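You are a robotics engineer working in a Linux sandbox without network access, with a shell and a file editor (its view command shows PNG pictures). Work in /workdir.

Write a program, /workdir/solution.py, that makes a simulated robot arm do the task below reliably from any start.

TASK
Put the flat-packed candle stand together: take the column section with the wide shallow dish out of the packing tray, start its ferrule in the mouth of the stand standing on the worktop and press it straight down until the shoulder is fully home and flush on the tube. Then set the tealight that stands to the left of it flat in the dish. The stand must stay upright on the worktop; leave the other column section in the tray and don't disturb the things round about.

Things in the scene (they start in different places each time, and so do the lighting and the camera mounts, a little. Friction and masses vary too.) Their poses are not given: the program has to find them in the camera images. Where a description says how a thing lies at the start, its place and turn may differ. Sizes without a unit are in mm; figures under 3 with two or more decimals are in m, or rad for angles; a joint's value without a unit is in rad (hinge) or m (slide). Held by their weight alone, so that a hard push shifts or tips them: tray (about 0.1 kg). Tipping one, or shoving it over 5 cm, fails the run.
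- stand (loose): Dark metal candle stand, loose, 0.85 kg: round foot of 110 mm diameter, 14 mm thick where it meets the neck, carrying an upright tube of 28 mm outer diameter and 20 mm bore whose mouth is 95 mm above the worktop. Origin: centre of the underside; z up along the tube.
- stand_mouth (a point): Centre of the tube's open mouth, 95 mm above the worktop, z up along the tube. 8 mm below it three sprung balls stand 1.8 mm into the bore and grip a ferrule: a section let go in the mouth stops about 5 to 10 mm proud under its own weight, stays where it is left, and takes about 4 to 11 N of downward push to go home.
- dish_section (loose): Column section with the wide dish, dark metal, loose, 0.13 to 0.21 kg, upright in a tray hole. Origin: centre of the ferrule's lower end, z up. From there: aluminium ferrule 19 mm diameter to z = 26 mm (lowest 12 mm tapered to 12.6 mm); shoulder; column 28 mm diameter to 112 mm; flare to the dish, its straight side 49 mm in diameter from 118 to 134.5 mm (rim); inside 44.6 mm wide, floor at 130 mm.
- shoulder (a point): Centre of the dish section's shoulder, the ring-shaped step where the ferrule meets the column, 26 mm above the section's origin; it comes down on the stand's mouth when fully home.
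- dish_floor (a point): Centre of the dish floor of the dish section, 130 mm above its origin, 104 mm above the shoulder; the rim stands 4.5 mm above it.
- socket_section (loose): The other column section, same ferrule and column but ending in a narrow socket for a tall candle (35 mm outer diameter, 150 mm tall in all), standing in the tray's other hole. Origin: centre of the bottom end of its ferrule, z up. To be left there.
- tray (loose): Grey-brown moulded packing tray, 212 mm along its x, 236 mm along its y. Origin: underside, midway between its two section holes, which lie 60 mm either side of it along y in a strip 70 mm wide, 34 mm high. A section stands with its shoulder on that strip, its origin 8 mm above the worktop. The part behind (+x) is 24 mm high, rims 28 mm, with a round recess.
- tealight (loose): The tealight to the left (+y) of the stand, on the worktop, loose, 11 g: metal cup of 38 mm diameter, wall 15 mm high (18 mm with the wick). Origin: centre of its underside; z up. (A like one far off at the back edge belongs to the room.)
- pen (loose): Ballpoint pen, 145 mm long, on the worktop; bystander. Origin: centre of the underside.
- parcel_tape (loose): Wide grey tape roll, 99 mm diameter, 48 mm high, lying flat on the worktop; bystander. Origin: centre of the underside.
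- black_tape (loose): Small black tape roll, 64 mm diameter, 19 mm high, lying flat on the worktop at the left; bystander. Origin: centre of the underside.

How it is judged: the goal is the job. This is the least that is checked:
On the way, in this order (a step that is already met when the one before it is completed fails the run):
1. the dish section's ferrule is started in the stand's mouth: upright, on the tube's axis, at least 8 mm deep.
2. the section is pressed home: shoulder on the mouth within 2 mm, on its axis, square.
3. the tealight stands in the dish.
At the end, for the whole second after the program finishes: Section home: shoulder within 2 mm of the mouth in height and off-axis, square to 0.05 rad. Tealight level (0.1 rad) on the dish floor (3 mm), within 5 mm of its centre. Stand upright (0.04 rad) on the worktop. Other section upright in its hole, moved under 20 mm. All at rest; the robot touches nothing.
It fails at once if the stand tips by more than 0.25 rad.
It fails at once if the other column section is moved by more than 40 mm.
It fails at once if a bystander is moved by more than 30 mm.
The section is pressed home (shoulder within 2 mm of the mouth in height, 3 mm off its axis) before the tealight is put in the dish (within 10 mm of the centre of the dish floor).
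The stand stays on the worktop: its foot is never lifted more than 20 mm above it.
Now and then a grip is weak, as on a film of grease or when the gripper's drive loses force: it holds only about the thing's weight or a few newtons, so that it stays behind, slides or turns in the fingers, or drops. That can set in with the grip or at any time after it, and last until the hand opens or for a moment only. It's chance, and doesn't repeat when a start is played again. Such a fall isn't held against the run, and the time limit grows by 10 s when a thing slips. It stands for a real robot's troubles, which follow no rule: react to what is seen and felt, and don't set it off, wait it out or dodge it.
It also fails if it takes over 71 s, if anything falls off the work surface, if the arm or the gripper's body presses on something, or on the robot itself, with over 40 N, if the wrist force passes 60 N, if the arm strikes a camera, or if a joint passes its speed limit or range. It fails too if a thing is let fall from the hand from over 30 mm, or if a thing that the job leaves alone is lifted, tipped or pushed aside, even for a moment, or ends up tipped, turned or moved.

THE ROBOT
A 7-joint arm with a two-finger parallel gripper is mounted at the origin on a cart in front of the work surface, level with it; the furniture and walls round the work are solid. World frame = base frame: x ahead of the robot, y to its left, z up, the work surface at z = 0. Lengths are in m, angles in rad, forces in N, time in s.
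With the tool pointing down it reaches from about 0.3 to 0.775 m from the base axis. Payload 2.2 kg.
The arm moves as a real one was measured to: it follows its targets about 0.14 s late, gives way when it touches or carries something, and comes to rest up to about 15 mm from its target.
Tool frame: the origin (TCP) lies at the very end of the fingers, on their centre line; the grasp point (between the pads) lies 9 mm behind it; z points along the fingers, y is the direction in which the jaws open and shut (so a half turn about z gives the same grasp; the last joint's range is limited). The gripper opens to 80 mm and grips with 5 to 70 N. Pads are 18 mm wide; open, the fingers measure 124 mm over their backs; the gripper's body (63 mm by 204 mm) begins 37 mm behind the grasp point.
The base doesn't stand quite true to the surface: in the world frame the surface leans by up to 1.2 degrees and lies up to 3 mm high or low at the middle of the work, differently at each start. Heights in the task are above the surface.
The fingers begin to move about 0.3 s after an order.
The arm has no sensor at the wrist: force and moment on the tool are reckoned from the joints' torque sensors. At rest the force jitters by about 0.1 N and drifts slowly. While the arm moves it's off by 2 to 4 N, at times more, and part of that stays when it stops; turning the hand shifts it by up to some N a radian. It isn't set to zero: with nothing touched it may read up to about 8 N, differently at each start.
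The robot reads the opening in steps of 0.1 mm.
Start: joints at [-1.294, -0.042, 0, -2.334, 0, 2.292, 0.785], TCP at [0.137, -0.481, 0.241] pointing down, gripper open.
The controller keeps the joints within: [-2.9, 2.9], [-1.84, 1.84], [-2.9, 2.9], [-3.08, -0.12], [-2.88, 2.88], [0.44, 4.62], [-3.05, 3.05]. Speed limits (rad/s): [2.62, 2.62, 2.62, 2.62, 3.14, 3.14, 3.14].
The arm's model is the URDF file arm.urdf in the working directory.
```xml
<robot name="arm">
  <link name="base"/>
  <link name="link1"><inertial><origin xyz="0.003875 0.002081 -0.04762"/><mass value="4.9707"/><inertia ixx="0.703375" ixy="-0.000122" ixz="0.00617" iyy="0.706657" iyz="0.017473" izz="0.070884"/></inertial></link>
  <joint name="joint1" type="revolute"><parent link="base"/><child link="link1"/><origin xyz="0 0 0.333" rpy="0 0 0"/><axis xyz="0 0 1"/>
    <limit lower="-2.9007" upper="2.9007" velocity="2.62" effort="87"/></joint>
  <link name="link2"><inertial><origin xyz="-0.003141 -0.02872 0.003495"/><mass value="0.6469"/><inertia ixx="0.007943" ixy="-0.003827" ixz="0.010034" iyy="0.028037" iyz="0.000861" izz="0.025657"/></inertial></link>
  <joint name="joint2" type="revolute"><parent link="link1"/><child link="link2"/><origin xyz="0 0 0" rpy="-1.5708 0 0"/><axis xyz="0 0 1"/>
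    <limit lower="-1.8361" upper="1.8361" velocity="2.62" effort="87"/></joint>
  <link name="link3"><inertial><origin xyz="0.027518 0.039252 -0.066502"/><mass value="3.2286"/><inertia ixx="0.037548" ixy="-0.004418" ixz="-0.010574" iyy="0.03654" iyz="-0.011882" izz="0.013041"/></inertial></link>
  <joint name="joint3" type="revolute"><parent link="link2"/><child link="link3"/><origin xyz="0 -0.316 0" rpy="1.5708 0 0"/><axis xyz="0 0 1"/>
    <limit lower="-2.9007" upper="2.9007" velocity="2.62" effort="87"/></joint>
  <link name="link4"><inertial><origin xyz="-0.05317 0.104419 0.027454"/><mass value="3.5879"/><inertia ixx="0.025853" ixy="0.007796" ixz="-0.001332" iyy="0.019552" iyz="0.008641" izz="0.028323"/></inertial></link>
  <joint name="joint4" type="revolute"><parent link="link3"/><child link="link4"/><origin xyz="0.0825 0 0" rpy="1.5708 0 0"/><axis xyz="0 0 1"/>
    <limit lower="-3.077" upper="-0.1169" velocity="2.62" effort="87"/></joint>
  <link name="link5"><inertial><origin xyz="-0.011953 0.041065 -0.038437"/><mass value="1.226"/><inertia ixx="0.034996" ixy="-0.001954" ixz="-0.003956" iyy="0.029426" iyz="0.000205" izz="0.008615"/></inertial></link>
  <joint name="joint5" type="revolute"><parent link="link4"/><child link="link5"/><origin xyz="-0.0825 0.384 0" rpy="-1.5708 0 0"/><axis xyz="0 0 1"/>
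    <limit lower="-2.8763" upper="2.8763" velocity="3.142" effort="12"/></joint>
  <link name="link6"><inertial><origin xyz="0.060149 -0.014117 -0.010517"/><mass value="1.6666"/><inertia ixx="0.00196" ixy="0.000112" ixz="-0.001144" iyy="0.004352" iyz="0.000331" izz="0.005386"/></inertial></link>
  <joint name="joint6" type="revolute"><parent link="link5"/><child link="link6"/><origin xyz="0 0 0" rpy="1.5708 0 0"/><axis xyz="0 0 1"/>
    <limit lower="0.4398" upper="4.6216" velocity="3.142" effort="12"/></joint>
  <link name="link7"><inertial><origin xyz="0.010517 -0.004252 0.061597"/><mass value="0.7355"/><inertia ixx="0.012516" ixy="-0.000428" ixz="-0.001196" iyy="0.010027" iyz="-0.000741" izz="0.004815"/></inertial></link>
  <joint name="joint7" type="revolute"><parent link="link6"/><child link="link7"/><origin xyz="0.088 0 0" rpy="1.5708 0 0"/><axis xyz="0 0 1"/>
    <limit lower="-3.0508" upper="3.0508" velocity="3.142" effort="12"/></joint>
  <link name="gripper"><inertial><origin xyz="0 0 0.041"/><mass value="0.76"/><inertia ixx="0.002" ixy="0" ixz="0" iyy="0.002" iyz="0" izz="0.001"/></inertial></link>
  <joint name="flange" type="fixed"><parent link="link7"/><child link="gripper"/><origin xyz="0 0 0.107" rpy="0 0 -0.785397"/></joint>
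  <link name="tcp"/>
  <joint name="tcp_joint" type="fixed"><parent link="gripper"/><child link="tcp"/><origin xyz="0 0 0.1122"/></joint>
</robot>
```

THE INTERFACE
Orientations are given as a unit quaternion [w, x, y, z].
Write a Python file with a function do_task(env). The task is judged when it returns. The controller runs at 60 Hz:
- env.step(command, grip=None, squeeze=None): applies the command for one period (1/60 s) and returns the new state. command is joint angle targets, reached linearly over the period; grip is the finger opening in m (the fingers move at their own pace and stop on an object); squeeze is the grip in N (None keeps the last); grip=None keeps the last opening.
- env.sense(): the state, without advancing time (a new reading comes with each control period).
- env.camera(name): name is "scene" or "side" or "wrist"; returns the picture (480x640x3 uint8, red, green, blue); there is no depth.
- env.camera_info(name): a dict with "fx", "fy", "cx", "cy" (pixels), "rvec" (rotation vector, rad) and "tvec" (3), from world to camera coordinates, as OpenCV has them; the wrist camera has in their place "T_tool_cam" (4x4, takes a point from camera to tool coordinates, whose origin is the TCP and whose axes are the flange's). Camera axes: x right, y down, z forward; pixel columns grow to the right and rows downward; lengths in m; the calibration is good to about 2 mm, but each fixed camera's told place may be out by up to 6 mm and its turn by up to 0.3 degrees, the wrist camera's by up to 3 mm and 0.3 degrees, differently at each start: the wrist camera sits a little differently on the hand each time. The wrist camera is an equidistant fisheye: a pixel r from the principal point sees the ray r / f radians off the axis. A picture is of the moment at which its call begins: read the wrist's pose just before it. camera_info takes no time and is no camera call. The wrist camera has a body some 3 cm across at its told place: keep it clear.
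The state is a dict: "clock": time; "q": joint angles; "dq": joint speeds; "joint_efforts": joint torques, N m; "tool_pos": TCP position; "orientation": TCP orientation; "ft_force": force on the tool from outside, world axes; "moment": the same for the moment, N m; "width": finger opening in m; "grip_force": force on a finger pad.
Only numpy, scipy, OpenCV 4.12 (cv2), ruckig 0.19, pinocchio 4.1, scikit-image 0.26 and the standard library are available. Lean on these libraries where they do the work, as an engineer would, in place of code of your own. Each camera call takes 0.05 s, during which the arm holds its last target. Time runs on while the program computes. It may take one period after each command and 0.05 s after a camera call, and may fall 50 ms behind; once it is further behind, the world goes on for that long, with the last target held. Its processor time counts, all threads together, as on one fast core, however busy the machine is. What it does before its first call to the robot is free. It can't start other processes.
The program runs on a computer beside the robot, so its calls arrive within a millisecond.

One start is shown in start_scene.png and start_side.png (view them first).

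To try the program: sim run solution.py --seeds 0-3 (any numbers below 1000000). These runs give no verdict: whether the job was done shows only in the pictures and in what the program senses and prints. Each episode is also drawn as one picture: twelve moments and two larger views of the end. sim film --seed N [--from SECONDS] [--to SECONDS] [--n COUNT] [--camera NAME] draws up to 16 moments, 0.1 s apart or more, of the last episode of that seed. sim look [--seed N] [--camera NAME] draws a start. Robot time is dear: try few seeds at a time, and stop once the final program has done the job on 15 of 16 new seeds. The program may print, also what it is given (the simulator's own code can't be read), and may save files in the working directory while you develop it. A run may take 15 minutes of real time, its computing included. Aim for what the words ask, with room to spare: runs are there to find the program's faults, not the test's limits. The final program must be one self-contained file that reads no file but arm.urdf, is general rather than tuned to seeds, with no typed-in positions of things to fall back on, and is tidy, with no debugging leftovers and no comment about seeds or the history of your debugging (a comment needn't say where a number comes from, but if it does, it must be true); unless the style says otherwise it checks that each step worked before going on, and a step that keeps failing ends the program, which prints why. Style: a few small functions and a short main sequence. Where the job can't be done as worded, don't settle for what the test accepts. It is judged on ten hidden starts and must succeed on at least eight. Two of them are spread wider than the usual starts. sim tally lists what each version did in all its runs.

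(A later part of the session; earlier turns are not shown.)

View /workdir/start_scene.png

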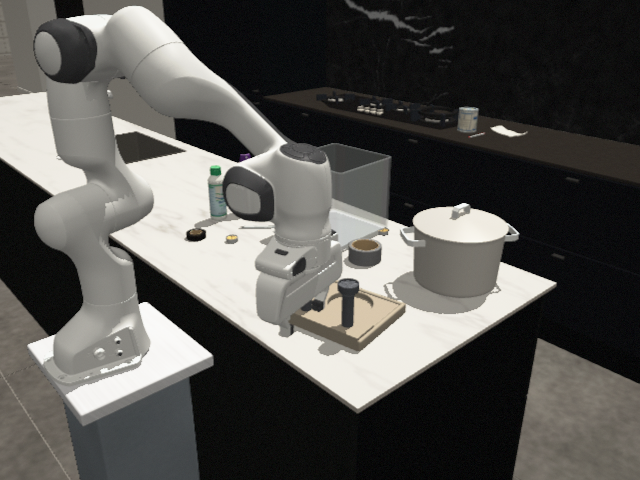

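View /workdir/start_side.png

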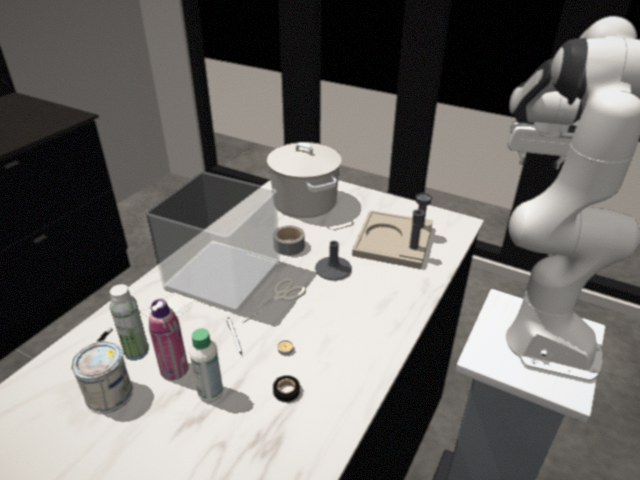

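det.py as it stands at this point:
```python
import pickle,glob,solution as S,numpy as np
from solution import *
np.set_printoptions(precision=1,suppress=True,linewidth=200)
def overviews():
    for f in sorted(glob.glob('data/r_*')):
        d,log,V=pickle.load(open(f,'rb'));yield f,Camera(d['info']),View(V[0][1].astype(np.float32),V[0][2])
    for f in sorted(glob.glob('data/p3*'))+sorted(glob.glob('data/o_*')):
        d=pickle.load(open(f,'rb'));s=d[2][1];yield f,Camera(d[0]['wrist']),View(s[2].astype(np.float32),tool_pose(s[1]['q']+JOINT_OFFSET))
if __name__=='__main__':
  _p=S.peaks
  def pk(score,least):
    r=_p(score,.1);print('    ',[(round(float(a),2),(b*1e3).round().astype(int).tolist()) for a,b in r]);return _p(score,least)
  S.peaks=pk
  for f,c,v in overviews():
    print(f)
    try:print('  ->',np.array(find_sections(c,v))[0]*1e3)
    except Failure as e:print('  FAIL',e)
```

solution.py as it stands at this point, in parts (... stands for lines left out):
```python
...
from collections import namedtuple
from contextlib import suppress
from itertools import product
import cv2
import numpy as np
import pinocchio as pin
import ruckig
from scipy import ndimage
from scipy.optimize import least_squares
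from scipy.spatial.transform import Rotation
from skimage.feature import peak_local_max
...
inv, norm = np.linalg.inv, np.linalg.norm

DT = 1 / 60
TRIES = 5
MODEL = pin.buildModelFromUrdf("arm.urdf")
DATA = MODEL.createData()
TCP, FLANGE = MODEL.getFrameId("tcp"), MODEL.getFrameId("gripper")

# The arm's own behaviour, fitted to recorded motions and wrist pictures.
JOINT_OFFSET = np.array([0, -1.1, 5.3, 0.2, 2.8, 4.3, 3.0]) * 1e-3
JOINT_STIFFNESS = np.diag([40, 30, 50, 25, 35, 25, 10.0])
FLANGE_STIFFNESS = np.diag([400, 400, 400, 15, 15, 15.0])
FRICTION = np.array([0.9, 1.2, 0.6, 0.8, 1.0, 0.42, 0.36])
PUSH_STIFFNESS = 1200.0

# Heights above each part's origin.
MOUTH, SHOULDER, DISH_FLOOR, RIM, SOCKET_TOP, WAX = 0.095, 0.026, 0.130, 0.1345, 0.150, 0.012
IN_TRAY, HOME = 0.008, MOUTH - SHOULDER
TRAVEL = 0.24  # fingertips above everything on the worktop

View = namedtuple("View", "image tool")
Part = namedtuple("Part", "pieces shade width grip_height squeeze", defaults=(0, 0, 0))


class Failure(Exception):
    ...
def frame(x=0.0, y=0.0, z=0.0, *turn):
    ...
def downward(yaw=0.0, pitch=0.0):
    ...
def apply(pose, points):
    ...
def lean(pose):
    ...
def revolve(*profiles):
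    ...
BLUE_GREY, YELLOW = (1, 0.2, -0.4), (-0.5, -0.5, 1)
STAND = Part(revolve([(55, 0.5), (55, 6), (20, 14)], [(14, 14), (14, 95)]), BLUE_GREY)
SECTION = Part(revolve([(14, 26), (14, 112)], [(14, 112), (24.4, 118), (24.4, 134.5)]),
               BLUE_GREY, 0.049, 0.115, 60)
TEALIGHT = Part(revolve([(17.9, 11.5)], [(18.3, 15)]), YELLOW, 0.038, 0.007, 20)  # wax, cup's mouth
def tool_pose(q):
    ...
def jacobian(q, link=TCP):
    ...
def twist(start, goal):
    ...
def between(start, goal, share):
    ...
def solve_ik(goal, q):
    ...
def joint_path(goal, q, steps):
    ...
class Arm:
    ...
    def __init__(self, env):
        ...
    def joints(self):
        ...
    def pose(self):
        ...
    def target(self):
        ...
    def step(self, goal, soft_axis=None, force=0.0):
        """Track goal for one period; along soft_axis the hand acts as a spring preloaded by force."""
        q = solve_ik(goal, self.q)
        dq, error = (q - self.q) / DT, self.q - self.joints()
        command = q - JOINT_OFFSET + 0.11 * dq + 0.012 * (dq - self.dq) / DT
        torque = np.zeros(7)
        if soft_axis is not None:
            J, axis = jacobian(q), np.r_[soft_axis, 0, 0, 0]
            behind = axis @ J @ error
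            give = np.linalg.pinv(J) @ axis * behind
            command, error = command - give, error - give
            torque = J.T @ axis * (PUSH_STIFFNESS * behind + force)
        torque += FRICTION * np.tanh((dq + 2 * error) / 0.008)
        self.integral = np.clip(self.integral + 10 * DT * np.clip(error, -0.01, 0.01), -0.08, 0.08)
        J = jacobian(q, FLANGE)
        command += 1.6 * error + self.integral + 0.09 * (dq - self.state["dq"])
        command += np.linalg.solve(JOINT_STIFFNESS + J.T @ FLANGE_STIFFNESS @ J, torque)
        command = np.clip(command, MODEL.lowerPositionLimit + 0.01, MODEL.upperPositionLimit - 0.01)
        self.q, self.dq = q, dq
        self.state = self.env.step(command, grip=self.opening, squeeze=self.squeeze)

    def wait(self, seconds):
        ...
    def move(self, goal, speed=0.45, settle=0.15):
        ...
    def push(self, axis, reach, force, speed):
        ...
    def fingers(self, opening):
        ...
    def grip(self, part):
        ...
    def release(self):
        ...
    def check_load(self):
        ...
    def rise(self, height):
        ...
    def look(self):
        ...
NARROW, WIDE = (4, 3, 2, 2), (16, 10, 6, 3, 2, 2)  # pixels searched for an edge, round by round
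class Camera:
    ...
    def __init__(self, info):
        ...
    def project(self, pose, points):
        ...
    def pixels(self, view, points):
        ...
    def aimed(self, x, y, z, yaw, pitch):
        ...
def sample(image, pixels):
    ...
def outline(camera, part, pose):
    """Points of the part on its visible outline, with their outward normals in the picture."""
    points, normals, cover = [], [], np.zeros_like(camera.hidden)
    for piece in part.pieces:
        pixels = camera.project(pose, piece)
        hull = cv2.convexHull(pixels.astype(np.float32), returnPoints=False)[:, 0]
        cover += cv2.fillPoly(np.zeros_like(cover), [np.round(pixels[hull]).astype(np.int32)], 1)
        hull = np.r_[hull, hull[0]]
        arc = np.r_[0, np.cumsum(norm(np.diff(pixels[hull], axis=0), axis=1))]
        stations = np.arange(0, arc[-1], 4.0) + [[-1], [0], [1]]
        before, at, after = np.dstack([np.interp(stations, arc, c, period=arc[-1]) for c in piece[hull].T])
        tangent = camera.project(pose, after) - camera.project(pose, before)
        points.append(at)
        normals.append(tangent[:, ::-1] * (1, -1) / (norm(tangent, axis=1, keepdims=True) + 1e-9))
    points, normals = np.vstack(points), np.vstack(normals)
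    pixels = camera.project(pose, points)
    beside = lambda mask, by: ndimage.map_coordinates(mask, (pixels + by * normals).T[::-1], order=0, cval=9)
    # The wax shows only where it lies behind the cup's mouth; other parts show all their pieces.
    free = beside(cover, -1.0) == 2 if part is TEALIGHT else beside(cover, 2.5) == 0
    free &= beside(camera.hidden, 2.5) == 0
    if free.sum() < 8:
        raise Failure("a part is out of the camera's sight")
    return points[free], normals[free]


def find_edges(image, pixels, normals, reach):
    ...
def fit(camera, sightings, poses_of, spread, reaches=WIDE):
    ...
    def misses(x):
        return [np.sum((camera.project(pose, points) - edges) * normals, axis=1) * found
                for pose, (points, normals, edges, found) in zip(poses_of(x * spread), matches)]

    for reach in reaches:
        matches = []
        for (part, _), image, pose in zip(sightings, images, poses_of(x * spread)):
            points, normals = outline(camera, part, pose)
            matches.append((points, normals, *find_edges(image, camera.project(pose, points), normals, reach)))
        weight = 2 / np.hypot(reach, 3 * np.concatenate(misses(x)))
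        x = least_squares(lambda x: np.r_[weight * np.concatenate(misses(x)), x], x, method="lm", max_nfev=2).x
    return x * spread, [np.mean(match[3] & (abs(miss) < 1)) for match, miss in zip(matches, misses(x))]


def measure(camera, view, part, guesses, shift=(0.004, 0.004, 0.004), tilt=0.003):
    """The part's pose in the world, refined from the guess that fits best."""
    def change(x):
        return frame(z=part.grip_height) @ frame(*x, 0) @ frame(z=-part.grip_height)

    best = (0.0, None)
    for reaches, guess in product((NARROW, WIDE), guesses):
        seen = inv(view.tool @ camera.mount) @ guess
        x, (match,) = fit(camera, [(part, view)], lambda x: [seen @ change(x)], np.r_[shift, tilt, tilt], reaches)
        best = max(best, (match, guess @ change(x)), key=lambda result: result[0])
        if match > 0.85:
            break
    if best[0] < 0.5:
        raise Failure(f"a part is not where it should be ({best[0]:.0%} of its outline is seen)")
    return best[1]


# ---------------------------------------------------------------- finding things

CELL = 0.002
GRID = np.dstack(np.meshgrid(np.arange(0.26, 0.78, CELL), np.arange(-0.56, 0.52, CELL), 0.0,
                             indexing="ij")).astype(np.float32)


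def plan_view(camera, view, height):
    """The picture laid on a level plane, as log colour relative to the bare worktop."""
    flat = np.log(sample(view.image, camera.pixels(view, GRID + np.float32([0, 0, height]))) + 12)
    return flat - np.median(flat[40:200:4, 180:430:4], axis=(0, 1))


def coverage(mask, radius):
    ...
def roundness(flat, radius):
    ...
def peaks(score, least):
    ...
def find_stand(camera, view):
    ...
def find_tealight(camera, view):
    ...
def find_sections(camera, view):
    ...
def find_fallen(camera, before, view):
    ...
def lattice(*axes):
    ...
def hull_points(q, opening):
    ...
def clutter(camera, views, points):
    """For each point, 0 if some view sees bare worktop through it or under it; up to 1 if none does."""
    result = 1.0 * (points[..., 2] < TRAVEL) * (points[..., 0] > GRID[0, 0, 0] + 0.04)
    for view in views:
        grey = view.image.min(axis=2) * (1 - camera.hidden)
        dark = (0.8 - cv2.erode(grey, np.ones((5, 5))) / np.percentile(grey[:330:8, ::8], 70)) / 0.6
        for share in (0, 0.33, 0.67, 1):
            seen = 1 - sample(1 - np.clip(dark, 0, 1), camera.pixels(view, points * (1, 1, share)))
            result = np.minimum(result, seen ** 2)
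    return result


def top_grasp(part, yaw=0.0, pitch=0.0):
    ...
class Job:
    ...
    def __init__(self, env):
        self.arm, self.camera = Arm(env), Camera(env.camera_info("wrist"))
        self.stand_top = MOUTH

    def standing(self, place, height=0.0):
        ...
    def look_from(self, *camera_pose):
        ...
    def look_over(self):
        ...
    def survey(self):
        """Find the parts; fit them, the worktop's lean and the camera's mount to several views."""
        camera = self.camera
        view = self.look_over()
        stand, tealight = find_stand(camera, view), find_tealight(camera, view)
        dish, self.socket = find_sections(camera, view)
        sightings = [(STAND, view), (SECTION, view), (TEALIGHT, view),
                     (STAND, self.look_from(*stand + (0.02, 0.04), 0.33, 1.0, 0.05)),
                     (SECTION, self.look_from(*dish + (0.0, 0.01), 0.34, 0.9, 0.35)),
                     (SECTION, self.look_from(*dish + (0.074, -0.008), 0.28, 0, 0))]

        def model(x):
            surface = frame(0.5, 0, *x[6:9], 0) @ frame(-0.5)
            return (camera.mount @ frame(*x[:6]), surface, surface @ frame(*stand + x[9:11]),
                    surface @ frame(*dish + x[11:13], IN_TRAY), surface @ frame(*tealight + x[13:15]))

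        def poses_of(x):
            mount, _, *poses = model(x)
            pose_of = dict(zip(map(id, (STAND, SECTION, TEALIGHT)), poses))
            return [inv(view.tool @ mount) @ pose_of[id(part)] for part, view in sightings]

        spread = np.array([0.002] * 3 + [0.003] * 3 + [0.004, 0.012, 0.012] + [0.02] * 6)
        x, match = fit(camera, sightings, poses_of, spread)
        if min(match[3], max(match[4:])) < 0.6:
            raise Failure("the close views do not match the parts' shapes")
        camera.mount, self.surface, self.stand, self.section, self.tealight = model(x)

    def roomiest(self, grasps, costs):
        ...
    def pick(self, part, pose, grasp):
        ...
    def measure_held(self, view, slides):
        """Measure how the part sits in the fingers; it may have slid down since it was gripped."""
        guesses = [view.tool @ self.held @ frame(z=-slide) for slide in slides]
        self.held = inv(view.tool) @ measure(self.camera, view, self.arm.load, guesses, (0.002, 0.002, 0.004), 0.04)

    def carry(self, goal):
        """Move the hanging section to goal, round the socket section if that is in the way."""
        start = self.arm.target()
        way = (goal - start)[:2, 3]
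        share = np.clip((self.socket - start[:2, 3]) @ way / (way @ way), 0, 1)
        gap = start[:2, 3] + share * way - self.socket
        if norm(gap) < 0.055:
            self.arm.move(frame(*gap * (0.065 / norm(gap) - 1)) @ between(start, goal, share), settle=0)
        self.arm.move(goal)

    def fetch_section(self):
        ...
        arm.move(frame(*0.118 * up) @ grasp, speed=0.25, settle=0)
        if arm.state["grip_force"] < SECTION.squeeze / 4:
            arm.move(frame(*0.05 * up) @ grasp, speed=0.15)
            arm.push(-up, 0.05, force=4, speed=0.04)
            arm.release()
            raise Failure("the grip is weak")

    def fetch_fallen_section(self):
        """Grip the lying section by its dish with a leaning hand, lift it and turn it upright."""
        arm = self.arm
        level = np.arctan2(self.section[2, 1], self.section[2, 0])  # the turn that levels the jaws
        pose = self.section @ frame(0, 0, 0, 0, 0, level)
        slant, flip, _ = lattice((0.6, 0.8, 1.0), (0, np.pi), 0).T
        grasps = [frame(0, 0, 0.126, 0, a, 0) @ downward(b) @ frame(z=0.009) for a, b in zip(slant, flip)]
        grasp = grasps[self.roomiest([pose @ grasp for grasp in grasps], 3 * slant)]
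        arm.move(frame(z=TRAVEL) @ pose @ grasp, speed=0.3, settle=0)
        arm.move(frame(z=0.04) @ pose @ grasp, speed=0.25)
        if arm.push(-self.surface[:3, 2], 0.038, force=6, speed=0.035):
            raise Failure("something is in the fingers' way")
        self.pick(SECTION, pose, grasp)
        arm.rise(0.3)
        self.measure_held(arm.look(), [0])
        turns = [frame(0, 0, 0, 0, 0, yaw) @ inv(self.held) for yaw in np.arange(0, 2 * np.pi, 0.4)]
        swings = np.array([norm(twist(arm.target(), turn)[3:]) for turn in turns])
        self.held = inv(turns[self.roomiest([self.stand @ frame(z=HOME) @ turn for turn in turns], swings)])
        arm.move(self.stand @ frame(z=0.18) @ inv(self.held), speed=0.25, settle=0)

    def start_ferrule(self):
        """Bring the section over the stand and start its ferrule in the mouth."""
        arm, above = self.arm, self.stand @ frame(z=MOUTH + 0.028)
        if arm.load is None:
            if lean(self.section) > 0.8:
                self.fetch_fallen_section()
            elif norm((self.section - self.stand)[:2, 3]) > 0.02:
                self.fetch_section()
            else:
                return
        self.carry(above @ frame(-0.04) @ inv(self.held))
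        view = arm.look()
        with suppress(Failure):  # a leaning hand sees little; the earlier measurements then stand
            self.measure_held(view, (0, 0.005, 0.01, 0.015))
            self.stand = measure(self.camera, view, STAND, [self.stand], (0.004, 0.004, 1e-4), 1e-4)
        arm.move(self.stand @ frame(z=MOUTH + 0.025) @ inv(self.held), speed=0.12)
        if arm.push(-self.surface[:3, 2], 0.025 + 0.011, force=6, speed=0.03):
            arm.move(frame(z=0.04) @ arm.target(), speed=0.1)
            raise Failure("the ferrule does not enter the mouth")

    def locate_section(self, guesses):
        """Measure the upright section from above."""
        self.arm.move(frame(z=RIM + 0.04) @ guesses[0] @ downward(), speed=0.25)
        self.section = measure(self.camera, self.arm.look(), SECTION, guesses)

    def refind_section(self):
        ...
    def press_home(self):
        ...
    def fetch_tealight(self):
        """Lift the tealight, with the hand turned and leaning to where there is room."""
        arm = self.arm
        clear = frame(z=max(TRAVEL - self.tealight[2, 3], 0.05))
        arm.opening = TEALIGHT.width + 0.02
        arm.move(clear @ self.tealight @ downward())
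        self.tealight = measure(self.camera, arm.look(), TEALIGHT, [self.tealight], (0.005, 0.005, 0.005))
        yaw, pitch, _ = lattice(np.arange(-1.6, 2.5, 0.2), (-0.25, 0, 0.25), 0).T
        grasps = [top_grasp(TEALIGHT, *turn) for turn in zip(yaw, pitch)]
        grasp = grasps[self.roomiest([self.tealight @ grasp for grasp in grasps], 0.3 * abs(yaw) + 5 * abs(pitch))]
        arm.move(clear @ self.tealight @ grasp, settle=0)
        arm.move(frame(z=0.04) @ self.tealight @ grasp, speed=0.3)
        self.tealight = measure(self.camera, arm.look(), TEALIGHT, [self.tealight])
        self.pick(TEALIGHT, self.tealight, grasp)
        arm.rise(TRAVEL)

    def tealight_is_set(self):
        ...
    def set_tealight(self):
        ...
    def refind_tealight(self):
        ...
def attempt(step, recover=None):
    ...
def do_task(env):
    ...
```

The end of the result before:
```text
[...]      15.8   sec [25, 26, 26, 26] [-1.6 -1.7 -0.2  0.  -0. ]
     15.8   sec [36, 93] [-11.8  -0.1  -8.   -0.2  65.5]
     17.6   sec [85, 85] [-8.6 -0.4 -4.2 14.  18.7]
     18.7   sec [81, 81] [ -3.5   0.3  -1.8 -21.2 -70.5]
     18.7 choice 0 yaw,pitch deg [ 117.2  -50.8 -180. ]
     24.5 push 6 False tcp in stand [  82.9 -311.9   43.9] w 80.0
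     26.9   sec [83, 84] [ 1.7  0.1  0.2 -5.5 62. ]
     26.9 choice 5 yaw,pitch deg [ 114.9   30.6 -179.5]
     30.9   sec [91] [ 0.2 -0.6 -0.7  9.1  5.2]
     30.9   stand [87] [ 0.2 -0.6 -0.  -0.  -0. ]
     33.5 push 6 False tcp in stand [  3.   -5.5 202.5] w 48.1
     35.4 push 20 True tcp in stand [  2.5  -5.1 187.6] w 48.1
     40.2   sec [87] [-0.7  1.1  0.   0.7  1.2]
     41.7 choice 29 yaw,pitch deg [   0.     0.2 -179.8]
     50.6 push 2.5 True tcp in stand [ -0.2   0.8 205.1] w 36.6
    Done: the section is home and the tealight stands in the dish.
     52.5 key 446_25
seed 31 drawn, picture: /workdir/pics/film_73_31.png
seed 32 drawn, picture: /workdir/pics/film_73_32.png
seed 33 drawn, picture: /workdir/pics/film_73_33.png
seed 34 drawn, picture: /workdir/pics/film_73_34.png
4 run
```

```bash
cd /workdir; python3 - <<'E'
import pickle,cv2,numpy as np
V=pickle.load(open(f'data/r_587_-93.pkl','rb'))[2];W=pickle.load(open(f'data/r_516_-27.pkl','rb'))[2]
cv2.imwrite('m0.png',np.vstack([np.hstack([v[i][1][...,::-1] for i in(-3,-2,-1)]) for v in(V,W)]))
E
```

View /workdir/m0.png

View /workdir/pics/film_73_32.png

```text
Traceback (most recent call last):
  File "<stdin>", line 2, in <module>
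FileNotFoundError: [Errno 2] No such file or directory: 'data/r_516_-27.pkl'
```

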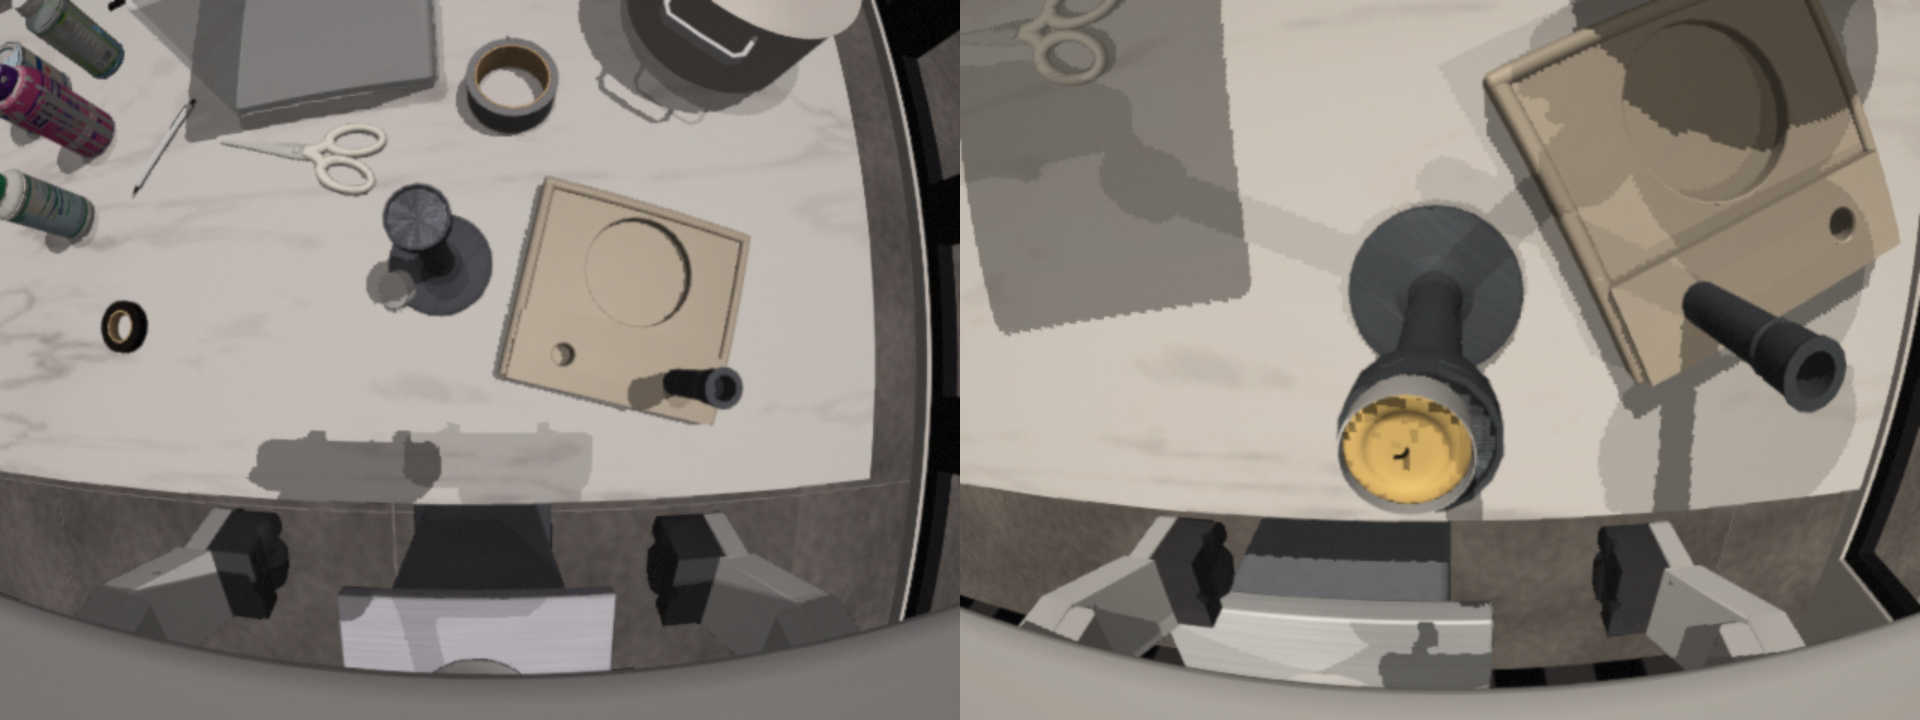

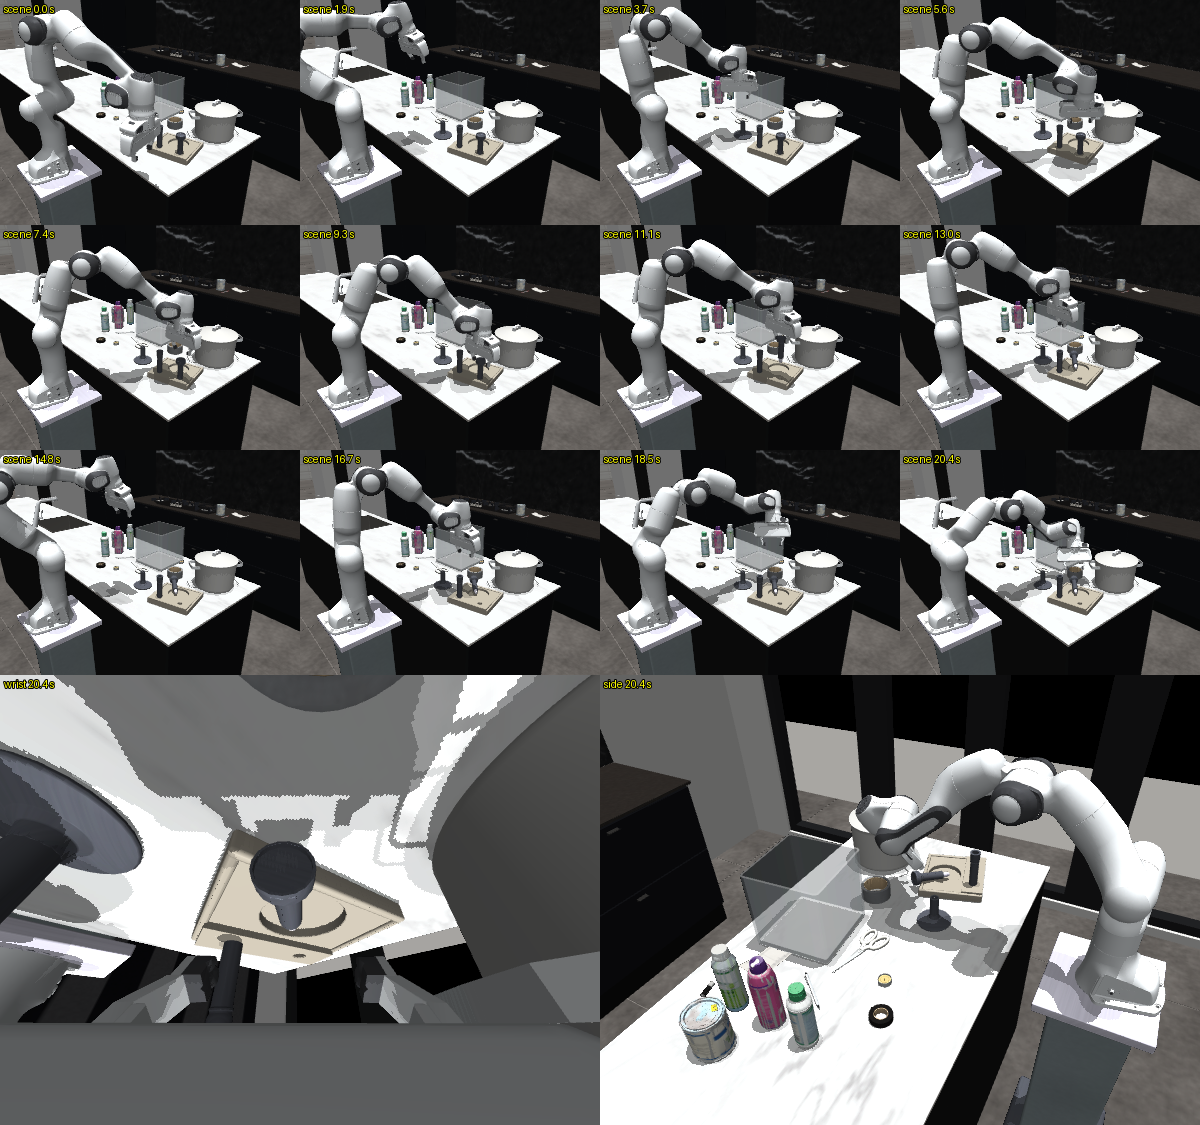

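```bash
cd /workdir; python3 - <<'E'
import pickle,cv2,numpy as np
V=pickle.load(open(f'data/r_587_-93.pkl','rb'))[2]
cv2.imwrite('m0.png',np.hstack([V[i][1][...,::-1] for i in(-3,-2,-1)]))
E
```

View /workdir/m0.png

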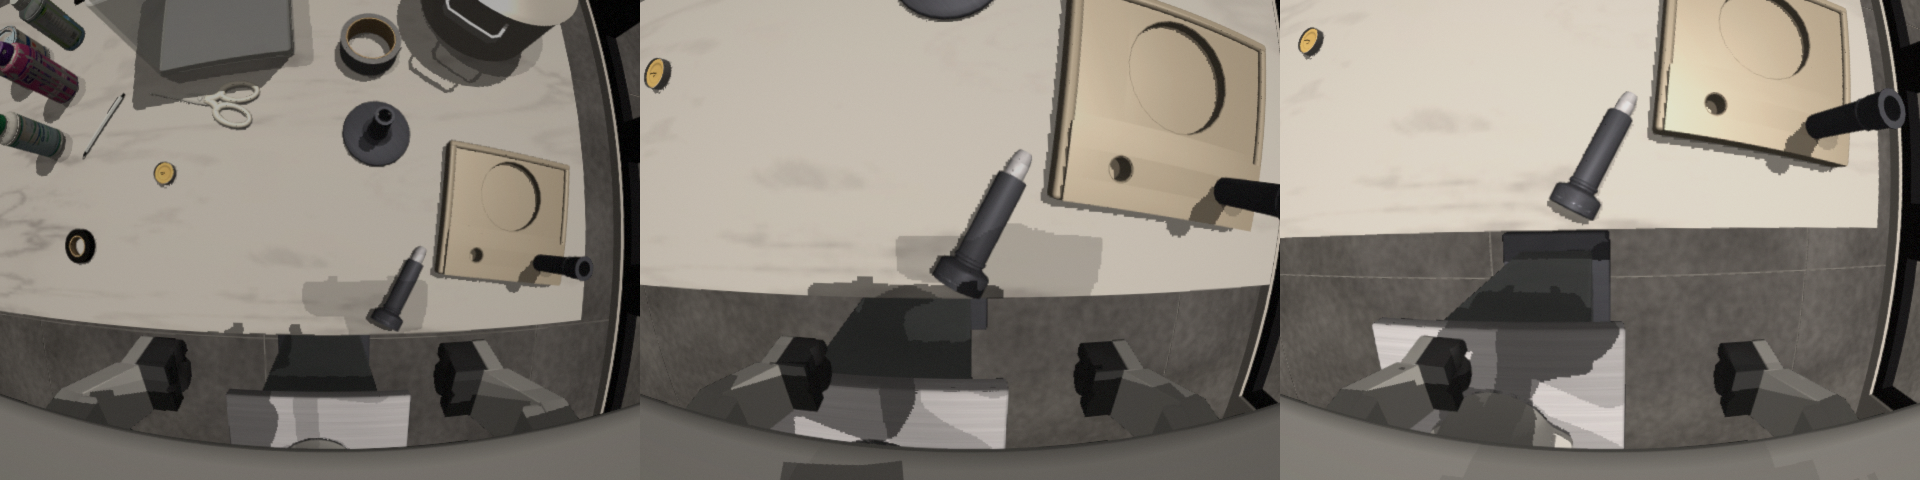

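```bash
cd /workdir; python3 - <<'E'
s=open('solution.py').read()
def rep(a,b):
    global s
    assert s.count(a)==1,a
    s=s.replace(a,b)
def between(a,b,new):
    global s
    i=s.index(a);j=s.index(b,i);s=s[:i]+new+s[j:]
rep("# The arm's own behaviour, fitted to recorded motions and wrist pictures.","# An approximate model of the arm's errors, stiffness and friction.")
rep("# fingertips above everything on the worktop","# fingertip height that clears the assembled stand")
rep('''        command = q - JOINT_OFFSET + 0.11 * dq + 0.012 * (dq - self.dq) / DT
''','''        command = q - JOINT_OFFSET + 0.11 * dq + 0.012 * (dq - self.dq) / DT  # lead against the lag
''')
between("    beside = lambda","    # The wax shows",'''
    def beside(mask, outward):
        return ndimage.map_coordinates(mask, (pixels + outward * normals).T[::-1], order=0, cval=9)

''')
rep('''            matches.append((points, normals, *find_edges(image, camera.project(pose, points), normals, reach)))
''','''            edges, found = find_edges(image, camera.project(pose, points), normals, reach)
            matches.append((points, normals, edges, found))
''')
rep('''        x = least_squares(lambda x: np.r_[weight * np.concatenate(misses(x)), x], x, method="lm", max_nfev=2).x
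''','''        x = least_squares(lambda x: np.r_[weight * np.concatenate(misses(x)), x], x,
                          method="lm", max_nfev=2).x
''')
rep("    best = (0.0, None)\n","    best, spread = (0.0, None), np.r_[shift, tilt, tilt]\n")
rep("[seen @ change(x)], np.r_[shift, tilt, tilt], reaches)","[seen @ change(x)], spread, reaches)")
rep('''        self.held = inv(view.tool) @ measure(self.camera, view, self.arm.load, guesses, (0.002, 0.002, 0.004), 0.04)
''','''        pose = measure(self.camera, view, self.arm.load, guesses, (0.002, 0.002, 0.004), 0.04)
        self.held = inv(view.tool) @ pose
''')
rep('''        grasp = grasps[self.roomiest([self.tealight @ grasp for grasp in grasps], 0.3 * abs(yaw) + 5 * abs(pitch))]
''','''        grasp = grasps[self.roomiest(self.tealight @ grasps, 0.3 * abs(yaw) + 5 * abs(pitch))]
''')
rep("grasps = [top_grasp(TEALIGHT, *turn) for turn in zip(yaw, pitch)]","grasps = np.array([top_grasp(TEALIGHT, *turn) for turn in zip(yaw, pitch)])")
rep("np.arange(0.26, 0.78, CELL)","np.arange(0.22, 0.78, CELL)")
rep('''    return flat - np.median(flat[40:200:4, 180:430:4], axis=(0, 1))''','''    return flat - np.median(flat[60:220:4, 180:430:4], axis=(0, 1))''')
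rep("(points[..., 0] > GRID[0, 0, 0] + 0.04)","(points[..., 0] > 0.3)  # over the worktop")
rep("(way @ way), 0, 1)","(way @ way + 1e-9), 0, 1)")
between("        sightings = [(STAND, view)","        spread = np.array([0.002]",'''        sightings = [(STAND, view), (SECTION, view), (TEALIGHT, view),
                     (STAND, self.look_from(*stand + (0.02, 0.04), 0.33, 1.0, 0.05)),
                     (SECTION, self.look_from(*dish + (0.0, 0.01), 0.34, 0.9, 0.35)),
                     (SECTION, self.look_from(*dish + (0.074, -0.008), 0.28, 0, 0))]

        def model(x):
            """Camera mount, worktop, stand, section and tealight for the corrections x."""
            surface = frame(0.5, 0, *x[6:9], 0) @ frame(-0.5)
            return (camera.mount @ frame(*x[:6]), surface, surface @ frame(*stand + x[9:11]),
                    surface @ frame(*dish + x[11:13], IN_TRAY), surface @ frame(*tealight + x[13:15]))

        def poses_of(x):
            mount, _, *parts = model(x)
            return [inv(view.tool @ mount) @ parts[i] for i, (_, view) in zip((0, 1, 2, 0, 1, 1), sightings)]

''')
rep("        self.stand_top = MOUTH\n",'''        self.surface = self.stand = self.section = self.tealight = self.socket = self.held = None
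        self.stand_top = MOUTH
        self.slants = list(product((0.6, 0.8, 1.0, 1.25, 1.5), (0, np.pi)))  # untried ways to a lying section
''')
between("    def fetch_fallen_section","    def start_ferrule",'''    def fetch_fallen_section(self):
        """Lift the lying section by its dish, the hand slanting towards its axis if there is room."""
        arm = self.arm
        level = np.arctan2(self.section[2, 1], self.section[2, 0])  # the turn that levels the jaws
        pose = self.section @ frame(0, 0, 0, 0, 0, level)
        grasps = np.array([frame(0, 0, 0.126, 0, slant, 0) @ downward(flip) @ frame(z=0.009)
                           for slant, flip in self.slants])
        choice = self.roomiest(pose @ grasps, 6 * np.array(self.slants)[:, 0])
        arm.move(frame(z=TRAVEL) @ pose @ grasps[choice], speed=0.35)
        if arm.push(np.array([0, 0, -1.0]), TRAVEL - 0.004, force=8, speed=0.08):
            del self.slants[choice]
            raise Failure("something is in the hand's way")
        self.pick(SECTION, pose, grasps[choice])
        arm.rise(0.3)

    def turn_upright(self):
        """Swing the section upright high over the stand, with the hand on the side that has room."""
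        arm = self.arm
        with suppress(Failure):  # against a dark background the estimate from the grasp stands
            self.measure_held(arm.look(), [0])
        hands = np.array([frame(0, 0, 0, 0, 0, yaw) for yaw in np.arange(0, 2 * np.pi, 0.4)]) @ inv(self.held)
        swings = np.array([norm(twist(arm.target(), hand)[3:]) for hand in hands])
        self.held = inv(hands[self.roomiest(self.stand @ frame(z=HOME) @ hands, swings)])
        arm.move(self.stand @ frame(z=0.18) @ inv(self.held), speed=0.3, settle=0)

''')
rep('''                return
        self.carry(above''','''                return  # it has dropped into the mouth
        if lean(arm.pose() @ self.held) > 0.5:
            self.turn_upright()
        self.carry(above''')
rep("self.arm.move(frame(z=RIM + 0.04) @ guesses[0] @ downward(), speed=0.25)","self.arm.move(frame(z=RIM + 0.04) @ guesses[0] @ downward(), speed=0.3)")
open('solution.py','w').write(s)
E
awk 'length>110' solution.py; python3 det.py | grep -c FAIL
cat solution.py devtail.py droptail.py > drop.py;  sim run drop.py --seeds 31-32 | grep -v -e printed -e ' fit ' -e ' tea '; sim run drop.py --seeds 35-36 | grep -v -e printed -e ' fit ' -e ' tea '
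```

```text
0
seed 31: ran (17.99 s, 1.27 s of it while the program computed)
  peaks (forces smoothed over 0.04 s; joint_speed as a share of its limit): {'wrist_N': 3.02, 'joint_speed': 0.66}
      7.1 survey [array([586.6, -92.8,  -0. ]), array([ 392.7, -247.4,    3. ]), array([526.7, 255.5,   0.5])] [ 376. -368.]
      9.5 FAULT drop 10.8
     11.2 DROPPED at [ 431.8 -202.5  237. ]
    start_ferrule: the part slipped out of the fingers
     14.4   sec [13, 9, 15, 11] [ 2.5 -0.4  1.4 -0.2  0.1]
    start_ferrule: the dish section is not to be seen
     15.0   sec [16, 11, 17, 11] [ 2.3 -0.6  1.5  0.1  0.1]
    start_ferrule: the dish section is not to be seen
     15.7   sec [15, 13, 15, 11] [ 1.9 -1.5  1.2 -0.1 -0.1]
    start_ferrule: the dish section is not to be seen
     16.4   sec [13, 9, 15, 11] [ 2.  -1.4  1.1 -0.2 -0.1]
    start_ferrule: the dish section is not to be seen
    Giving up: start_ferrule failed 5 times
     16.4 key 587_-93
seed 32: ran (34.22 s, 1.87 s of it while the program computed)
  peaks (forces smoothed over 0.04 s; joint_speed as a share of its limit): {'wrist_N': 2.79, 'joint_speed': 0.63}
      7.2 survey [array([516.3, -27.3,   1.6]), array([ 499.3, -343.8,   10. ]), array([528. , 269.2,   1.2])] [ 462. -228.]
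      9.5 FAULT drop 10.9
     11.3 DROPPED at [ 517.8 -261.5  242.8]
    start_ferrule: the part slipped out of the fingers
     15.2   sec [16, 10, 19, 7] [ 2.3  0.   0.4  0.1 -0.3]
     15.2   sec [16, 80, 36, 82, 33, 80, 40, 69] [ 11.4  -3.7  -3.   31.8 -36.3]
     17.4   sec [22, 92] [10.3  5.6 -3.2 -8.5  6. ]
     18.5   sec [94] [ 1.7 -0.7 -0.5  9.  -2.8]
    start_ferrule: there is no room for the hand
     20.2   sec [21, 12, 26, 12] [ 2.2  1.1  0.7  0.2 -0.2]
     20.2   sec [18, 84, 35, 76, 38, 80, 41, 72] [ -6.2  -1.   -1.4  31.1 -39.8]
     22.0   sec [93] [ 4.   2.5 -1.2 -3.2 29.4]
     23.1   sec [94] [  0.   -0.5  -0.3   6.5 -21.2]
    start_ferrule: there is no room for the hand
     24.9   sec [17, 12, 14, 15] [ 1.3  0.6  0.2  0.4 -0.2]
     24.9   sec [20, 84, 39, 78, 37, 78, 41, 65] [ -7.2  -1.3  -1.1  32.3 -43. ]
     26.8   sec [93] [ 4.9  2.9 -1.6 -5.7 29.8]
     27.9   sec [96] [  0.   -0.4  -0.4   6.3 -20. ]
    start_ferrule: there is no room for the hand
     29.7   sec [10, 17, 7, 20] [ 2.7  1.2  0.8  0.3 -0.1]
     29.7   sec [10, 86] [ -6.6  -1.1  -1.2  36.4 -46.5]
     31.5   sec [93] [ 4.2  2.7 -1.3 -7.6 33.5]
     32.6   sec [96] [  0.2  -0.5  -0.4   6.8 -19. ]
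    start_ferrule: there is no room for the hand
    Giving up: start_ferrule failed 5 times
     32.6 key 516_-27
seed 31 drawn, picture: /workdir/pics/film_75_31.png
seed 32 drawn, picture: /workdir/pics/film_75_32.png
2 run
seed 35: ran (63.43 s, 1.91 s of it while the program computed)
  peaks (forces smoothed over 0.04 s; joint_speed as a share of its limit): {'wrist_N': 14.13, 'joint_speed': 0.66}
      7.3 survey [array([536.4,  26.2,   0.8]), array([ 403.1, -264.8,    6.6]), array([521.9, 291.2,   3. ])] [ 384. -148.]
      9.7 FAULT drop 11.6
     11.9 DROPPED at [ 444.6 -168.2  239.6]
    start_ferrule: the part slipped out of the fingers
     15.4   sec [7, 5, 7, 5] [ 1.9 -0.9  0.4 -0.2 -0.4]
     15.4   sec [80, 18, 77, 44, 77, 30, 82, 35] [  3.9   3.2   2.6 -24.2 -37.2]
     17.4   sec [11, 56] [ 10.3  -5.6  -6.4  16.9 -24.8]
     18.5   sec [58, 79] [ 5.2  1.6 -8.4 -6.3 17.7]
     18.5 choice 3 yaw,pitch deg [141.1  34.9 180. ]
     24.6 push 8 True tcp in stand [ 128.8 -146.8   50.6] w 80.0
    start_ferrule: something is in the hand's way
     28.2   sec [9, 5, 4, 5] [ 1.8 -0.6  0.4 -0.1 -0.3]
     28.2   sec [75, 24, 75, 40, 73, 24, 84, 42] [  2.2   3.3   3.5 -24.5 -63. ]
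     30.3   sec [8, 52] [ 10.   -6.   -7.   23.3 -28.4]
     31.4   sec [60, 78] [ 6.3  1.7 -9.1 -7.6 46.1]
     31.4 choice 1 yaw,pitch deg [141.1  46.3 180. ]
     37.6 push 8 True tcp in stand [ 129.8 -147.6   51.7] w 80.0
    start_ferrule: something is in the hand's way
     41.3   sec [7, 5, 9, 7] [ 2.1 -0.4  0.5 -0.1 -0.4]
     41.3   sec [73, 20, 78, 44, 71, 18, 82, 45] [  2.1   3.3   2.6 -21.2 -56.3]
     43.3   sec [11, 51] [  9.9  -6.1  -5.7  20.2 -30.6]
     44.4   sec [62, 79] [  6.2   1.9 -10.1  -9.3  32.9]
     44.4 choice 3 yaw,pitch deg [141.2  22.9 180. ]
     50.6 push 8 True tcp in stand [ 127.1 -145.9   47.7] w 80.0
    start_ferrule: something is in the hand's way
     54.2   sec [7, 5, 7, 2] [ 1.7 -1.3  0.3 -0.2 -0.3]
     54.2   sec [76, 24, 75, 35, 76, 24, 76, 42] [-11.2   1.3  -1.1 -20.1 -27.1]
     56.2   sec [10, 53] [  9.5  -5.8  -6.4  20.5 -24.5]
     57.3   sec [60, 76] [ 5.4  1.9 -9.  -7.1 39.9]
     57.3 choice 2 yaw,pitch deg [-38.9 -23.5 180. ]
     62.0 push 8 True tcp in stand [ 127.1 -146.1   47.1] w 80.0
    start_ferrule: something is in the hand's way
    Giving up: start_ferrule failed 5 times
     62.0 key 536_26
seed 36: ran (51.33 s, 1.32 s of it while the program computed)
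  peaks (forces smoothed over 0.04 s; joint_speed as a share of its limit): {'wrist_N': 21.15, 'joint_speed': 0.69}
      7.3 survey [array([446.2, -15. ,   3.8]), array([ 428. , -256.8,   13.1]), array([504.2, 344.9,   1.5])] [ 420. -382.]
      9.6 FAULT drop 11.5
     11.9 DROPPED at [406.9 -19.7 242.1]
     12.2   sec [8, 9, 3, 8, 11, 12, 8, 5] [-0.9  0.9  0.7  3.6 -8.1]
    start_ferrule: the part slipped out of the fingers
     15.8   sec [18, 18, 18, 18] [-0.3  0.  -0.4  0.  -0.1]
     15.8   sec [35, 90] [-1.5  0.4 -4.3  0.2 51.1]
     17.4   sec [93] [  1.7  -0.3   0.8   4.6 -23.8]
     18.5   sec [94] [ -2.3  -0.2   0.4  -2.9 -46.4]
     18.5 choice 2 yaw,pitch deg [ 52.2 -36.2 180. ]
     23.4 push 8 False tcp in stand [-147.7  -74.7   22.8] w 80.0
     25.9   sec [82, 82] [ -2.1   0.2  -0.2  -0.1 -14.8]
     25.9 choice 2 yaw,pitch deg [  46.1   47.3 -179.5]
     29.2   sec [61, 43, 40, 35, 61, 58, 40, 36] [-0.1 -0.  -0.2  3.6 -3.2]
     29.2   stand [96] [-0.5 -0.5 -0.  -0.   0. ]
     31.8 push 6 False tcp in stand [ -3.2  -3.5 203.9] w 48.2
     33.7 push 20 True tcp in stand [ -3.   -3.5 189.9] w 48.2
     37.2   sec [91] [ 0.4  0.1 -0.  -0.2 -0.2]
     38.9 choice 29 yaw,pitch deg [ -0.    0.6 179.7]
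     48.0 push 2.5 True tcp in stand [  0.8  -0.  205.8] w 36.6
    Done: the section is home and the tealight stands in the dish.
     49.9 key 446_-15
seed 35 drawn, picture: /workdir/pics/film_77_35.png
seed 36 drawn, picture: /workdir/pics/film_77_36.png
2 run
```

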